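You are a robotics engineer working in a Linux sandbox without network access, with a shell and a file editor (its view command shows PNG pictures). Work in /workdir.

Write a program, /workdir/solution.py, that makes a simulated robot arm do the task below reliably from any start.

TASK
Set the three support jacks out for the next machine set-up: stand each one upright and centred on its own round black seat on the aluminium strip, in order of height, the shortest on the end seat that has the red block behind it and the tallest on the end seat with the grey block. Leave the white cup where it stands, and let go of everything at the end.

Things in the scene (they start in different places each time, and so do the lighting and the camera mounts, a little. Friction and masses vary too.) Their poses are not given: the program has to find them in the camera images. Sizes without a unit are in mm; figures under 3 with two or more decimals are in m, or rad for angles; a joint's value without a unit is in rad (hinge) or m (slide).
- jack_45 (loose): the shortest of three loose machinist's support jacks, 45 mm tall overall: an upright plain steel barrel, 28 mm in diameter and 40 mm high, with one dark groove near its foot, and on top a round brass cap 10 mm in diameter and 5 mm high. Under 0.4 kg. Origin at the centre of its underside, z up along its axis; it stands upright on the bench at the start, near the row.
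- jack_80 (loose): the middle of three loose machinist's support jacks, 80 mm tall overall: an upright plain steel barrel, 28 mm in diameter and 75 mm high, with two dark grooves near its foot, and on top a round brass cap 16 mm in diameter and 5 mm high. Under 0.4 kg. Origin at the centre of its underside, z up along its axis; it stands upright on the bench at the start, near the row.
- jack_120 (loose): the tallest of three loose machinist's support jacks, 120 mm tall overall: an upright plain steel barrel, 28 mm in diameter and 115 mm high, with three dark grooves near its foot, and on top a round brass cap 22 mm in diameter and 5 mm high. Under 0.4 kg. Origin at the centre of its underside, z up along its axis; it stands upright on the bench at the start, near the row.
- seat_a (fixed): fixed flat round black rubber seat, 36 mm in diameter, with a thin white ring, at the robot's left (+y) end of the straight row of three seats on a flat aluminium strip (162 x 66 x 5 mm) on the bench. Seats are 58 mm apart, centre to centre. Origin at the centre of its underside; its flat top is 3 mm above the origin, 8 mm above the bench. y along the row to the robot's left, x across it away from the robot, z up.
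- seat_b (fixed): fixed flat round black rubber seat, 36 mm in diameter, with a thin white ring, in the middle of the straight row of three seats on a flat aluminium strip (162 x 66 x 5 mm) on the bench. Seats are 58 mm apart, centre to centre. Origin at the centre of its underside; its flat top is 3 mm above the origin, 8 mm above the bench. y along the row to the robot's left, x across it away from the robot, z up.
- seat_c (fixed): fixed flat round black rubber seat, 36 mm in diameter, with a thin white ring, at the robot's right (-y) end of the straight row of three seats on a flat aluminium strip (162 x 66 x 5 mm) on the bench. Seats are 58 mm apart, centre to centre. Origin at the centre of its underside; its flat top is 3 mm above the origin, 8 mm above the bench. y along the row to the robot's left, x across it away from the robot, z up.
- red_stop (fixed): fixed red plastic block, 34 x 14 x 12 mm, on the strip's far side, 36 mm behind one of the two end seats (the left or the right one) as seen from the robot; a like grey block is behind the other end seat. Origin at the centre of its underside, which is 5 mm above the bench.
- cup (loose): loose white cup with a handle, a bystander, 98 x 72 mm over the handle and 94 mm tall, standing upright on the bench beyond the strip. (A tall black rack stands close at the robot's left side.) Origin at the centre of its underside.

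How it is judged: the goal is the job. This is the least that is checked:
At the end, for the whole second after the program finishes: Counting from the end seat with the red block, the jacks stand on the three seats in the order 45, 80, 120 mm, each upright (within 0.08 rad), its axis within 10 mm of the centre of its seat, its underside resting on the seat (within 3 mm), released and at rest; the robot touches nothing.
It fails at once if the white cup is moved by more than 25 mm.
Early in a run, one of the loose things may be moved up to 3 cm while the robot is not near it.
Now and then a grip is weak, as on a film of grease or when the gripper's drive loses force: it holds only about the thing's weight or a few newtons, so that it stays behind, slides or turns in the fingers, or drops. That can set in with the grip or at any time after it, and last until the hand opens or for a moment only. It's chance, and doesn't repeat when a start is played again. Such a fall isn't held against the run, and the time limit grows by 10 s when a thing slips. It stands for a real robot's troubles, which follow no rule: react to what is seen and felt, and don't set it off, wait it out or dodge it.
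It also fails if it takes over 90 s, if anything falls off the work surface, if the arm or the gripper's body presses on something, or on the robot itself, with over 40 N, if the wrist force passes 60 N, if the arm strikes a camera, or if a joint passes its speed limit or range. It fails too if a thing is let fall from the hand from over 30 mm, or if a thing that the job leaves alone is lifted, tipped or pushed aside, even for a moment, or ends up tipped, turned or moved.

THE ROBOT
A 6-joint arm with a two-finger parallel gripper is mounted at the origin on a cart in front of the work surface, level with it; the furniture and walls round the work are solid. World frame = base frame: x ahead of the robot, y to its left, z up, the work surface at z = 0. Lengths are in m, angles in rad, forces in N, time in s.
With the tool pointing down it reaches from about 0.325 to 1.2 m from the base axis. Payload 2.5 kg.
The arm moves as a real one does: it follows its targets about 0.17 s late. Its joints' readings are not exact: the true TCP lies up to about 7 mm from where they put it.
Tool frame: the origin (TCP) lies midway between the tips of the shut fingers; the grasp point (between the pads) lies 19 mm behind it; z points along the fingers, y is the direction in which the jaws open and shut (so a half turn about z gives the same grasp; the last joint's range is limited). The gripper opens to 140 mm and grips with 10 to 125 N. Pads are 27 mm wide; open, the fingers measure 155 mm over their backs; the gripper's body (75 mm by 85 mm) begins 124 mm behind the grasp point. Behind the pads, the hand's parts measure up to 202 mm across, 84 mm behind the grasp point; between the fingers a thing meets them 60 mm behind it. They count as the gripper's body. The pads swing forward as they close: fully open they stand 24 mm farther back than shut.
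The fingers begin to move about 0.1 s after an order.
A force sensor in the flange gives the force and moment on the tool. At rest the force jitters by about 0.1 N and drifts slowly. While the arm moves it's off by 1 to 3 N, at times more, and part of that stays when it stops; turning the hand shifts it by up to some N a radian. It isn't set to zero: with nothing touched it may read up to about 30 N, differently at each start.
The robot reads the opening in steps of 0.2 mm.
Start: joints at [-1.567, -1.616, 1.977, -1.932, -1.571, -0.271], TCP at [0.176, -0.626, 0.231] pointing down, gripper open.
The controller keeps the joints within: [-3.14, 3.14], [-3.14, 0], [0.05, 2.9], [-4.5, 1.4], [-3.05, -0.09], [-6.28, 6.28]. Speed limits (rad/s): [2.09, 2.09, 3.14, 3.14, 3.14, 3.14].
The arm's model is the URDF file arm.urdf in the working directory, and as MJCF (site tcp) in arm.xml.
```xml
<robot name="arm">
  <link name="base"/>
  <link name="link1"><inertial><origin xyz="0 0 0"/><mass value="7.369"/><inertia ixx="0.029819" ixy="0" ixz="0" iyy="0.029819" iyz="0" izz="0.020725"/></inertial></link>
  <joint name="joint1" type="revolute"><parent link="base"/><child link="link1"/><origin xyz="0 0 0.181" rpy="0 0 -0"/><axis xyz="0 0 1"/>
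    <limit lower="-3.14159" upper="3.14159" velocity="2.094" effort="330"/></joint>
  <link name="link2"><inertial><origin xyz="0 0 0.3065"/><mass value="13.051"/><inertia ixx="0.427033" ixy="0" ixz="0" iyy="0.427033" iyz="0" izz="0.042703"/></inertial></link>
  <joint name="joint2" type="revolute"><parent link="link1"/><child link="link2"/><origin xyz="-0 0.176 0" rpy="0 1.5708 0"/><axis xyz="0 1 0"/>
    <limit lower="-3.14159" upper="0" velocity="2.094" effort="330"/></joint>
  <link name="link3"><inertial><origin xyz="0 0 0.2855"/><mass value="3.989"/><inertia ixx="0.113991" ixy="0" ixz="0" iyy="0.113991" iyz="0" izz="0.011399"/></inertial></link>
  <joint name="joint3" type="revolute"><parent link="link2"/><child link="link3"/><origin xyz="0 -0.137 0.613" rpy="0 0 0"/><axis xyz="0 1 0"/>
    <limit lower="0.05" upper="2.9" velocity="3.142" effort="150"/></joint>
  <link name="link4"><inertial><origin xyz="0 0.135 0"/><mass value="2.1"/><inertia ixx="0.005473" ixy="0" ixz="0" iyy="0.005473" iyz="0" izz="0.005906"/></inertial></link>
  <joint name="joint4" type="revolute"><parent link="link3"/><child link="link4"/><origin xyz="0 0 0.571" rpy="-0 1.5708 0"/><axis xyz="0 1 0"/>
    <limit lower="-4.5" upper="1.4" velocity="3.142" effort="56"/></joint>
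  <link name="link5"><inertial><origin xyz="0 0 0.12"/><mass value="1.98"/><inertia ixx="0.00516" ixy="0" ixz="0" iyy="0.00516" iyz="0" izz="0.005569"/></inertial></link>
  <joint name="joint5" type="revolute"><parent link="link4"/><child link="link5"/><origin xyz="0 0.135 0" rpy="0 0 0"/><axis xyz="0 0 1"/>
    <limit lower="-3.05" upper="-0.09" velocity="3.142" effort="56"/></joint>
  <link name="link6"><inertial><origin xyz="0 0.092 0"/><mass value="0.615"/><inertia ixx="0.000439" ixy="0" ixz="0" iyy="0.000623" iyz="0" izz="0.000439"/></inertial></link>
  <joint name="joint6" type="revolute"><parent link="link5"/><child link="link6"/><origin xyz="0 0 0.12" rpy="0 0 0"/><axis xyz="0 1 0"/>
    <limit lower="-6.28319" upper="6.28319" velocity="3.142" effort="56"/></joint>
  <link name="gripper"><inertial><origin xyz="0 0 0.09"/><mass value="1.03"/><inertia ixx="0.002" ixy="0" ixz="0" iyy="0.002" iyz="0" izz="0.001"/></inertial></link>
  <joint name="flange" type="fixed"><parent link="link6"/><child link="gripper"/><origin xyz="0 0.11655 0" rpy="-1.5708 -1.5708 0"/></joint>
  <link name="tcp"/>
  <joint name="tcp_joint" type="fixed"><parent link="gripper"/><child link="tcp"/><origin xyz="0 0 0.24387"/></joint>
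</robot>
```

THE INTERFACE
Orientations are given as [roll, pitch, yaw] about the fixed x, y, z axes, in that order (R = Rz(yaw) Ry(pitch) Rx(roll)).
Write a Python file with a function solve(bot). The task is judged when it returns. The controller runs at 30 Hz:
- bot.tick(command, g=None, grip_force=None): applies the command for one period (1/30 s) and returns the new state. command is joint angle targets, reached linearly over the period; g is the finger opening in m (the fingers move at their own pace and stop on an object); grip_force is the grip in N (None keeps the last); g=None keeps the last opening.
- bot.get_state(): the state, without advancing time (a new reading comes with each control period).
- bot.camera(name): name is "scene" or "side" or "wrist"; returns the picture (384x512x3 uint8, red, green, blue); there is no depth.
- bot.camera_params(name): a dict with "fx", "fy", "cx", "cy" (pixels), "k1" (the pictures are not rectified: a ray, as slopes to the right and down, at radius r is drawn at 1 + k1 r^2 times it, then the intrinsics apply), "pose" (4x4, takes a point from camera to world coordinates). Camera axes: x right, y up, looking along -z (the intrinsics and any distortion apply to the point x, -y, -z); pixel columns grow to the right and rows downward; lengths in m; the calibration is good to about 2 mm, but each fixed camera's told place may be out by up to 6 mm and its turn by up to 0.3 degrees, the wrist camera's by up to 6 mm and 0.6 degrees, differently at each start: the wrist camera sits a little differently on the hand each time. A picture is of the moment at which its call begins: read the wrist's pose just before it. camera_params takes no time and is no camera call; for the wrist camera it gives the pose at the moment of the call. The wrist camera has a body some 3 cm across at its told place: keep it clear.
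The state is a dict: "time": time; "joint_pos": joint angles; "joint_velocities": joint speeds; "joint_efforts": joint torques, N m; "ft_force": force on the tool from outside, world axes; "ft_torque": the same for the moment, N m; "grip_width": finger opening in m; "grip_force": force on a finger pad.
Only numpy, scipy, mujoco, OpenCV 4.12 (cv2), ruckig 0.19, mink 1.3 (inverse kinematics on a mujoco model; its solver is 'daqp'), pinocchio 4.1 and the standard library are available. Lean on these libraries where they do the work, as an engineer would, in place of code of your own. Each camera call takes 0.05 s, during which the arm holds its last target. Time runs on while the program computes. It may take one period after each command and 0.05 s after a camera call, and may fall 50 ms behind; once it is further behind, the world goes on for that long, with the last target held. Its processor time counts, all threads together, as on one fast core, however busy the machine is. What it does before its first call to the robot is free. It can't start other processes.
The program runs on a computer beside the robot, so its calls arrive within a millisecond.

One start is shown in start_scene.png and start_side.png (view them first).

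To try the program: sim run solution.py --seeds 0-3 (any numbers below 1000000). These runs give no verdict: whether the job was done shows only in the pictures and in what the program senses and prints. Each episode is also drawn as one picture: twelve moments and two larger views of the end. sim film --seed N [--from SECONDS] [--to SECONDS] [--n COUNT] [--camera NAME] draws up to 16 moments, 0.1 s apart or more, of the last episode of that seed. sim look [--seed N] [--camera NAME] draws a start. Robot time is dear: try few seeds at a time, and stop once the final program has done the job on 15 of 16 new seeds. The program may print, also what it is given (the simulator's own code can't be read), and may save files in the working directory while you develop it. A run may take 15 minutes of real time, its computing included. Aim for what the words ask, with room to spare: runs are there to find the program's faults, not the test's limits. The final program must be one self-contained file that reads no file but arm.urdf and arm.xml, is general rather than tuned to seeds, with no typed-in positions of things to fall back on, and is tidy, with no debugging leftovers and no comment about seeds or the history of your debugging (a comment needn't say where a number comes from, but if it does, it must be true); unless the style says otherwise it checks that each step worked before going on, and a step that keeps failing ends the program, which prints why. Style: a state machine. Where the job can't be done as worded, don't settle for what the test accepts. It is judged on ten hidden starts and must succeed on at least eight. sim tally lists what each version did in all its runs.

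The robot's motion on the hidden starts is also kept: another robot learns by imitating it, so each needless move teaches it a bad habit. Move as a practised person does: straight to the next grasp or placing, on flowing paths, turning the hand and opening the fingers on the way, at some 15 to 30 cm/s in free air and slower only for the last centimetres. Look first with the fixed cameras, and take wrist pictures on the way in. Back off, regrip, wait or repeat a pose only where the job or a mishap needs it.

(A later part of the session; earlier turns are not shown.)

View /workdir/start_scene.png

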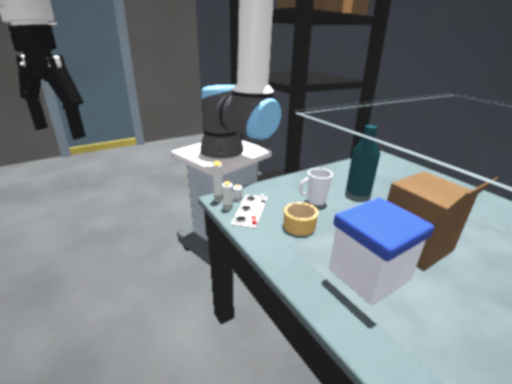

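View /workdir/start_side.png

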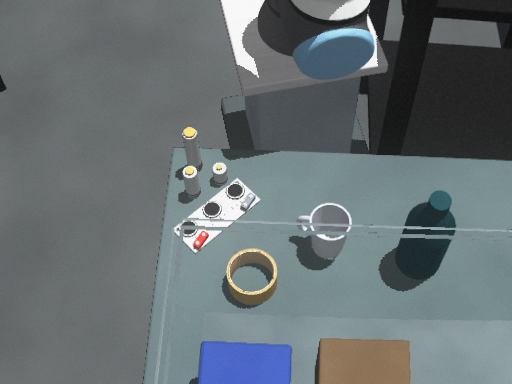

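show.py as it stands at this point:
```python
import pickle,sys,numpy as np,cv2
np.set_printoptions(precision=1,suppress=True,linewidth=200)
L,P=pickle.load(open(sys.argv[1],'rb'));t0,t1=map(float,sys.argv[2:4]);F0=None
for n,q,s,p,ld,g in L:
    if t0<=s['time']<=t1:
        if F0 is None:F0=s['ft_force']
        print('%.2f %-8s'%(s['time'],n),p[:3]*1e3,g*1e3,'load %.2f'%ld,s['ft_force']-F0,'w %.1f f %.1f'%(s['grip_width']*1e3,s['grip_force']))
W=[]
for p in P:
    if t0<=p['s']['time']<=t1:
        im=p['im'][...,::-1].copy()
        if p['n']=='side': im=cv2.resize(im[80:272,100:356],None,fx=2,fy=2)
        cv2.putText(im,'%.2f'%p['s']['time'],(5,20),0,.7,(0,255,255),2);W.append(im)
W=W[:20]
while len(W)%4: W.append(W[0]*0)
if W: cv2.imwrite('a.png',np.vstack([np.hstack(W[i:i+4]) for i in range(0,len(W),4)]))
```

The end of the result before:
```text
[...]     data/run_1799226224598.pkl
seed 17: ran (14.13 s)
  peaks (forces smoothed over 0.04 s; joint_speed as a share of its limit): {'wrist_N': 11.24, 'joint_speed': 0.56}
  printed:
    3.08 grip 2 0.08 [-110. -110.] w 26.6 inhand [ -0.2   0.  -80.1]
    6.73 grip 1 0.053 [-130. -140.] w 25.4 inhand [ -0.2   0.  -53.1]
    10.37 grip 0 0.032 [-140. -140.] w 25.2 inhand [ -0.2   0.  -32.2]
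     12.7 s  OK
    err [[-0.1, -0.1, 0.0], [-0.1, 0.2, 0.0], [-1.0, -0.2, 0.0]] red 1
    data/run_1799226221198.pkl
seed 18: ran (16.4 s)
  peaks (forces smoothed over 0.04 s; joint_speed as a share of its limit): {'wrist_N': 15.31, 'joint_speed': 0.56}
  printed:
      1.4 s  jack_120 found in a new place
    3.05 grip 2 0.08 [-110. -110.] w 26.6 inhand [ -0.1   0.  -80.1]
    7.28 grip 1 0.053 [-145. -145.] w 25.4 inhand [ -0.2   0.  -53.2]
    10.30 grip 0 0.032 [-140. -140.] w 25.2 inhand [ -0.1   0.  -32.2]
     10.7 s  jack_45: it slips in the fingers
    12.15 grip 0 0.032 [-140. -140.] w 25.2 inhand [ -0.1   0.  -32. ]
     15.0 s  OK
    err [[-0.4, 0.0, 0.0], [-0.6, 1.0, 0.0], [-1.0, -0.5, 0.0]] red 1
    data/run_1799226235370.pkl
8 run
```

```bash
cd /workdir; python show.py data/run_1799226235370.pkl 10.3 12.3 | cut -c1-120;python show.py data/run_1799226224598.pkl 3.0 6.3 | awk '$1<4.2||$1>5.6'| cut -c1-120
```

View /workdir/a.png

```text
10.30 grip     [ 378.6 -301.1   32. ] [ 378.3 -304.5   33.7] load -1.07 [0. 0. 0.] w 25.2 f 28.1
10.38 carry    [ 378.5 -300.8   32.2] [ 378.3 -304.6   33.8] load -0.17 [ 0.3 -0.1 -3. ] w 25.2 f 28.0
10.42 carry    [ 378.5 -300.8   32.4] [ 378.3 -304.6   33.8] load -0.10 [ 0.3 -0.7 -3.6] w 25.2 f 28.0
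10.45 carry    [ 378.5 -300.8   33.1] [ 378.3 -304.5   33.8] load 0.18 [ 0.3 -0.7 -4.5] w 25.2 f 27.9
10.48 carry    [ 378.5 -300.8   34.4] [ 378.3 -304.5   34. ] load 0.23 [ 0.1 -0.1 -5.2] w 25.2 f 27.8
10.52 carry    [ 378.5 -300.7   36.5] [ 378.2 -304.5   34.4] load 0.26 [ 0.2 -0.2 -5. ] w 25.2 f 27.8
10.55 carry    [ 378.4 -300.5   39.5] [ 378.2 -304.4   35.3] load 0.24 [ 0.5 -0.1 -6.1] w 25.7 f 18.2
10.58 carry    [ 378.1 -300.    42.2] [ 378.2 -304.3   36.9] load 0.16 [ 0.6 -0.5 -6.3] w 26.4 f 5.9
10.67 carry    [ 377.5 -298.8   44. ] [ 377.9 -303.8   43.4] load -0.04 [ 1.   0.2 -3.8] w 26.4 f 3.8
10.70 carry    [ 376.4 -296.8   45.2] [ 377.6 -303.4   45.5] load 0.06 [ 1.5 -0.9 -3.8] w 26.4 f 3.5
10.78 carry    [ 377.9 -299.7   43.9] [ 376.2 -300.8   48.5] load 0.08 [ 1.  -1.  -4.2] w 26.4 f 2.8
10.82 carry    [ 377.9 -299.7   43.9] [ 375.6 -299.4   48.9] load -0.02 [-0.8  1.5 -3.1] w 26.4 f 2.7
10.85 carry    [ 377.9 -299.7   43.9] [ 375.6 -299.1   48.7] load -0.03 [ 0.   1.2 -3. ] w 26.4 f 3.2
10.88 carry    [ 377.9 -299.7   43.9] [ 376.  -299.8   48. ] load -0.08 [ 0.7  0.  -3.2] w 26.4 f 3.8
10.92 carry    [ 377.9 -299.7   43.9] [ 376.4 -300.8   47.4] load -0.12 [ 0.9 -0.3 -3.8] w 26.4 f 4.1
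10.95 set_down [ 377.9 -299.7   43.9] [ 376.7 -301.6   46.9] load -0.13 [ 0.6 -0.8 -3.8] w 26.4 f 4.2
10.98 set_down [ 377.9 -299.7   43.9] [ 377.  -302.2   46.4] load -0.13 [ 0.3 -0.9 -4.4] w 26.4 f 4.3
11.02 release  [ 377.2 -298.4   44.8] [ 377.2 -302.6   46.2] load -0.15 [ 0.7 -0.6 -4.1] w 26.4 f 4.4
11.05 release  [ 377.2 -298.4   44.8] [ 377.3 -302.9   46. ] load -0.13 [ 0.9 -0.9 -4. ] w 26.4 f 4.5
11.08 release  [ 377.2 -298.4   44.8] [ 377.3 -302.9   45.9] load -0.00 [ 1.2 -0.9 -4.1] w 26.4 f 4.5
11.12 release  [ 377.2 -298.4   44.8] [ 377.3 -302.8   46. ] load -0.01 [ 0.7 -1.3 -4.3] w 32.3 f 0.0
11.15 release  [ 377.2 -298.4   44.8] [ 377.2 -302.6   46.1] load 0.00 [ 0.7 -0.8 -4.1] w 40.4 f 0.0
11.18 refind   [ 377.2 -298.4   44.8] [ 377.1 -302.5   46.2] load 0.00 [ 0.5 -0.9 -4.2] w 46.9 f 0.0
11.22 refind   [ 377.2 -298.4   44.8] [ 377.1 -302.4   46.3] load -0.00 [ 0.6 -0.7 -4.3] w 47.8 f 0.0
11.25 refind   [ 377.2 -298.4   44.8] [ 377.1 -302.4   46.3] load 0.01 [ 0.5 -0.7 -3.8] w 48.0 f 0.0
11.28 refind   [ 377.2 -298.4   44.8] [ 377.1 -302.3   46.4] load -0.01 [ 1.  -0.5 -3.9] w 48.0 f 0.0
11.32 refind   [ 377.2 -298.4   44.8] [ 377.  -302.3   46.4] load 0.00 [ 0.7 -0.9 -3.5] w 48.0 f 0.0
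11.35 refind   [ 377.2 -298.4   44.8] [ 377.  -302.3   46.4] load -0.00 [ 0.3 -0.9 -3.7] w 48.0 f 0.0
11.48 reach    [ 377.1 -298.5   44.6] [ 377.  -302.2   46.4] load 0.01 [ 0.5 -0.7 -3.8] w 48.0 f 0.0
11.57 reach    [ 377.1 -298.5   44.4] [ 377.  -302.2   46.4] load 0.00 [ 0.4 -0.4 -4.1] w 48.0 f 0.0
11.60 reach    [ 377.  -298.6   43.7] [ 377.  -302.2   46.4] load -0.00 [ 0.5 -0.7 -3.7] w 48.0 f 0.0
11.63 reach    [ 377.  -298.7   42.5] [ 377.  -302.2   46.2] load -0.02 [ 0.5 -0.5 -3. ] w 48.0 f 0.0
11.67 reach    [ 376.8 -299.    40.3] [ 377.  -302.3   45.8] load -0.02 [ 0.6 -0.2 -2.5] w 48.0 f 0.0
11.70 reach    [ 376.7 -299.3   37.4] [ 376.9 -302.4   44.9] load -0.02 [ 0.4 -0.1 -2.1] w 48.0 f 0.0
11.73 reach    [ 376.5 -299.6   34.9] [ 376.8 -302.7   43.3] load -0.02 [ 0.9  0.  -2.3] w 48.0 f 0.0
11.77 reach    [ 376.4 -299.7   33.3] [ 376.6 -303.    40.9] load 0.05 [ 1.2 -0.1 -3. ] w 48.0 f 0.0
11.80 reach    [ 376.4 -299.8   32.4] [ 376.5 -303.2   38.3] load 0.05 [ 0.3 -0.2 -4.8] w 48.0 f 0.0
11.83 reach    [ 376.3 -299.9   32.1] [ 376.3 -303.4   36.2] load 0.03 [ 0.3 -0.1 -4.7] w 48.0 f 0.0
11.87 reach    [ 376.3 -299.9   32. ] [ 376.2 -303.4   34.8] load -0.01 [ 0.1 -0.  -4.7] w 48.0 f 0.0
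11.90 reach    [ 376.3 -299.9   32. ] [ 376.2 -303.4   33.9] load -0.01 [ 0.4 -0.4 -4.6] w 48.0 f 0.0
11.93 grip     [ 376.3 -299.9   32. ] [ 376.2 -303.5   33.6] load -0.02 [ 0.3 -0.3 -4.4] w 48.0 f 0.0
11.97 grip     [ 376.3 -299.9   32. ] [ 376.2 -303.5   33.6] load -0.00 [ 0.2 -0.5 -3.7] w 48.0 f 0.0
12.05 grip     [ 376.3 -299.9   32. ] [ 376.2 -303.5   33.7] load -0.00 [ 0.6 -0.8 -3.7] w 45.7 f 0.0
12.08 grip     [ 376.3 -299.9   32. ] [ 376.2 -303.5   33.7] load 0.01 [ 0.3 -0.6 -3.8] w 38.1 f 0.0
12.12 grip     [ 376.3 -299.9   32. ] [ 376.2 -303.5   33.8] load 0.01 [ 0.2 -0.3 -3.8] w 29.9 f 0.0
12.15 grip     [ 376.3 -299.9   32. ] [ 376.2 -303.5   33.9] load -1.19 [-0.7 -0.2  0.6] w 25.2 f 28.1
12.23 carry    [ 376.3 -299.7   32.1] [ 376.2 -303.6   33.9] load -0.43 [ 0.2 -0.9 -2.5] w 25.2 f 28.0
12.27 carry    [ 376.3 -299.7   32.3] [ 376.2 -303.6   33.9] load -0.36 [ 0.1 -0.8 -2.5] w 25.2 f 28.0
12.30 carry    [ 376.3 -299.7   32.9] [ 376.2 -303.5   33.9] load -0.03 [ 0.8 -0.9 -3.7] w 25.2 f 27.9
3.02 grip     [ 382.7 -307.9   80. ] [ 379.4 -305.6   80.6] load -0.00 [0. 0. 0.] w 38.1 f 0.0
3.05 grip     [ 382.7 -307.9   80. ] [ 379.4 -305.6   80.6] load -0.00 [0.4 0.2 0. ] w 29.9 f 0.0
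3.08 grip     [ 382.7 -307.9   80. ] [ 379.5 -305.7   80.7] load -0.63 [ 0.4 -0.6  2.9] w 26.6 f 27.5
3.17 carry    [ 379.4 -305.4   80.1] [ 379.5 -305.8   80.7] load -0.32 [ 0.7 -0.3  1.5] w 26.6 f 27.4
3.20 carry    [ 379.4 -305.4   80.3] [ 379.4 -305.8   80.7] load -0.23 [ 0.8 -0.2  0.9] w 26.6 f 27.4
3.23 carry    [ 379.4 -305.4   80.9] [ 379.5 -305.8   80.7] load 0.15 [ 1.4 -0.6 -0.3] w 26.6 f 27.2
3.27 carry    [ 379.4 -305.4   82.2] [ 379.4 -305.8   80.8] load 0.56 [ 0.1 -0.1 -2. ] w 26.6 f 27.0
3.30 carry    [ 379.4 -305.4   84.4] [ 379.4 -305.7   81.2] load 0.70 [ 0.4 -0.3 -3.2] w 26.6 f 27.0
3.33 carry    [ 379.5 -305.3   87.4] [ 379.4 -305.7   82.1] load 0.79 [-0.8  0.3 -4. ] w 26.6 f 27.1
3.37 carry    [ 380.  -304.9   90.1] [ 379.4 -305.5   83.7] load 0.80 [-1.  -0.4 -3.5] w 26.6 f 27.1
3.45 carry    [ 379.3 -305.2   83.1] [ 380.  -305.2   90.2] load 0.68 [-0.  -0.4 -1.8] w 26.6 f 27.1
3.48 carry    [ 379.3 -305.2   83.1] [ 380.3 -305.1   92.2] load 0.56 [0.1 0.2 0.8] w 26.6 f 27.1
3.52 carry    [ 379.3 -305.2   83.1] [ 380.4 -305.4   92.1] load -0.56 [-0.6 -0.6  5. ] w 26.6 f 27.4
3.55 carry    [ 379.3 -305.2   83.1] [ 380.2 -305.5   90.6] load -0.59 [ 0.2 -1.   2.9] w 26.6 f 27.1
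3.58 carry    [ 379.3 -305.2   83.1] [ 380.  -305.5   88.8] load -0.58 [-0.2 -0.5  2.3] w 26.7 f 23.8
3.62 set_down [ 379.3 -305.2   83.1] [ 379.9 -305.5   87.4] load -0.56 [ 0.4 -1.4  1.9] w 26.7 f 23.1
3.65 set_down [ 379.3 -305.2   83.1] [ 379.7 -305.5   86.2] load -0.58 [ 0.3 -1.2  1.8] w 26.7 f 22.9
3.68 release  [ 379.7 -305.2   85.6] [ 379.6 -305.5   85.5] load -0.56 [ 0.1 -1.4  2.1] w 26.7 f 22.9
3.72 release  [ 379.7 -305.2   85.6] [ 379.6 -305.6   84.9] load -0.52 [ 0.6 -1.3  2.5] w 26.7 f 22.8
3.75 release  [ 379.7 -305.2   85.6] [ 379.6 -305.5   84.9] load -0.10 [ 0.8 -0.8  0.8] w 26.7 f 22.7
3.78 release  [ 379.7 -305.2   85.6] [ 379.6 -305.5   85.1] load -0.01 [ 0.1 -0.1  0.6] w 32.7 f 0.0
3.82 release  [ 379.7 -305.2   85.6] [ 379.6 -305.4   85.4] load -0.01 [ 0.1 -0.9  0.9] w 40.8 f 0.0
3.85 refind   [ 379.7 -305.2   85.6] [ 379.6 -305.5   85.6] load 0.00 [-0.3 -0.6  1. ] w 47.0 f 0.0
3.88 refind   [ 379.7 -305.2   85.6] [ 379.7 -305.5   85.8] load 0.00 [ 0.  -0.4  0.9] w 47.8 f 0.0
3.92 refind   [ 379.7 -305.2   85.6] [ 379.7 -305.5   85.9] load -0.00 [ 0.1 -0.4  0.2] w 48.0 f 0.0
3.95 refind   [ 379.7 -305.2   85.6] [ 379.7 -305.5   86. ] load 0.01 [ 0.2 -0.5  0.5] w 48.0 f 0.0
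3.98 refind   [ 379.7 -305.2   85.6] [ 379.7 -305.5   86.1] load -0.00 [-0.3 -0.4  0.5] w 48.0 f 0.0
4.02 refind   [ 379.7 -305.2   85.6] [ 379.7 -305.5   86.2] load 0.00 [-0.4 -0.2  0.2] w 48.0 f 0.0
4.15 reach    [ 379.6 -305.2   85.6] [ 379.7 -305.5   86.2] load 0.01 [ 0.  -0.2  0.4] w 48.0 f 0.0
5.63 carry    [ 417.2 -252.7   95. ] [ 416.3 -256.3   95.7] load 0.71 [ 0.1  0.6 -2.2] w 26.6 f 27.6
5.67 carry    [ 417.6 -249.1   95. ] [ 418.2 -253.2   95.7] load 0.81 [ 1.   0.4 -2.5] w 26.6 f 27.6
5.70 carry    [ 416.9 -245.2   95. ] [ 419.4 -250.6   95.7] load 0.85 [ 1.4 -1.  -2.9] w 26.6 f 27.6
5.73 carry    [ 415.  -240.9   95. ] [ 419.6 -248.    95.7] load 0.85 [ 1.8 -0.9 -2.7] w 26.6 f 27.7
5.77 carry    [ 412.1 -236.5   94.9] [ 419.  -245.2   95.7] load 0.81 [ 0.1 -1.1 -2. ] w 26.6 f 27.6
5.80 carry    [ 408.8 -232.5   94.8] [ 417.4 -241.8   95.7] load 0.80 [ 1.8 -1.4 -2.6] w 26.6 f 27.6
5.83 carry    [ 405.6 -229.2   94.7] [ 414.8 -237.9   95.7] load 0.78 [ 1.2 -0.5 -3. ] w 26.6 f 27.6
5.87 carry    [ 402.8 -226.5   94.5] [ 411.5 -233.9   95.6] load 0.76 [ 0.3  0.2 -3.5] w 26.6 f 27.5
5.90 carry    [ 400.4 -224.3   94.2] [ 408.  -230.3   95.5] load 0.74 [-0.9  0.8 -2.7] w 26.6 f 27.5
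5.93 carry    [ 398.6 -222.6   93.7] [ 404.8 -227.2   95.3] load 0.78 [-1.  -0.  -2.8] w 26.6 f 27.4
5.97 carry    [ 397.4 -221.4   92.8] [ 401.9 -224.7   95.1] load 0.84 [-1.   1.  -2.9] w 26.6 f 27.4
6.00 carry    [ 396.8 -220.9   91.6] [ 399.7 -222.7   94.7] load 0.78 [-0.8  2.  -2.6] w 26.6 f 27.4
6.03 carry    [ 396.7 -220.8   90.3] [ 398.  -221.3   94. ] load 0.76 [-1.1  0.7 -2.4] w 26.6 f 27.4
6.07 carry    [ 396.7 -220.8   89.5] [ 397.2 -220.7   93.2] load -8.06 [ 2.2 -4.  29.2] w 26.6 f 29.1
6.10 set_down [ 396.7 -220.8   89.5] [ 397.2 -220.7   92.7] load -16.91 [ 1.  -5.4 60.5] w 26.6 f 30.6
6.13 set_down [ 396.7 -220.8   89.5] [ 397.4 -220.9   92.3] load -18.32 [-0.9 -2.8 65.6] w 26.6 f 30.5
```

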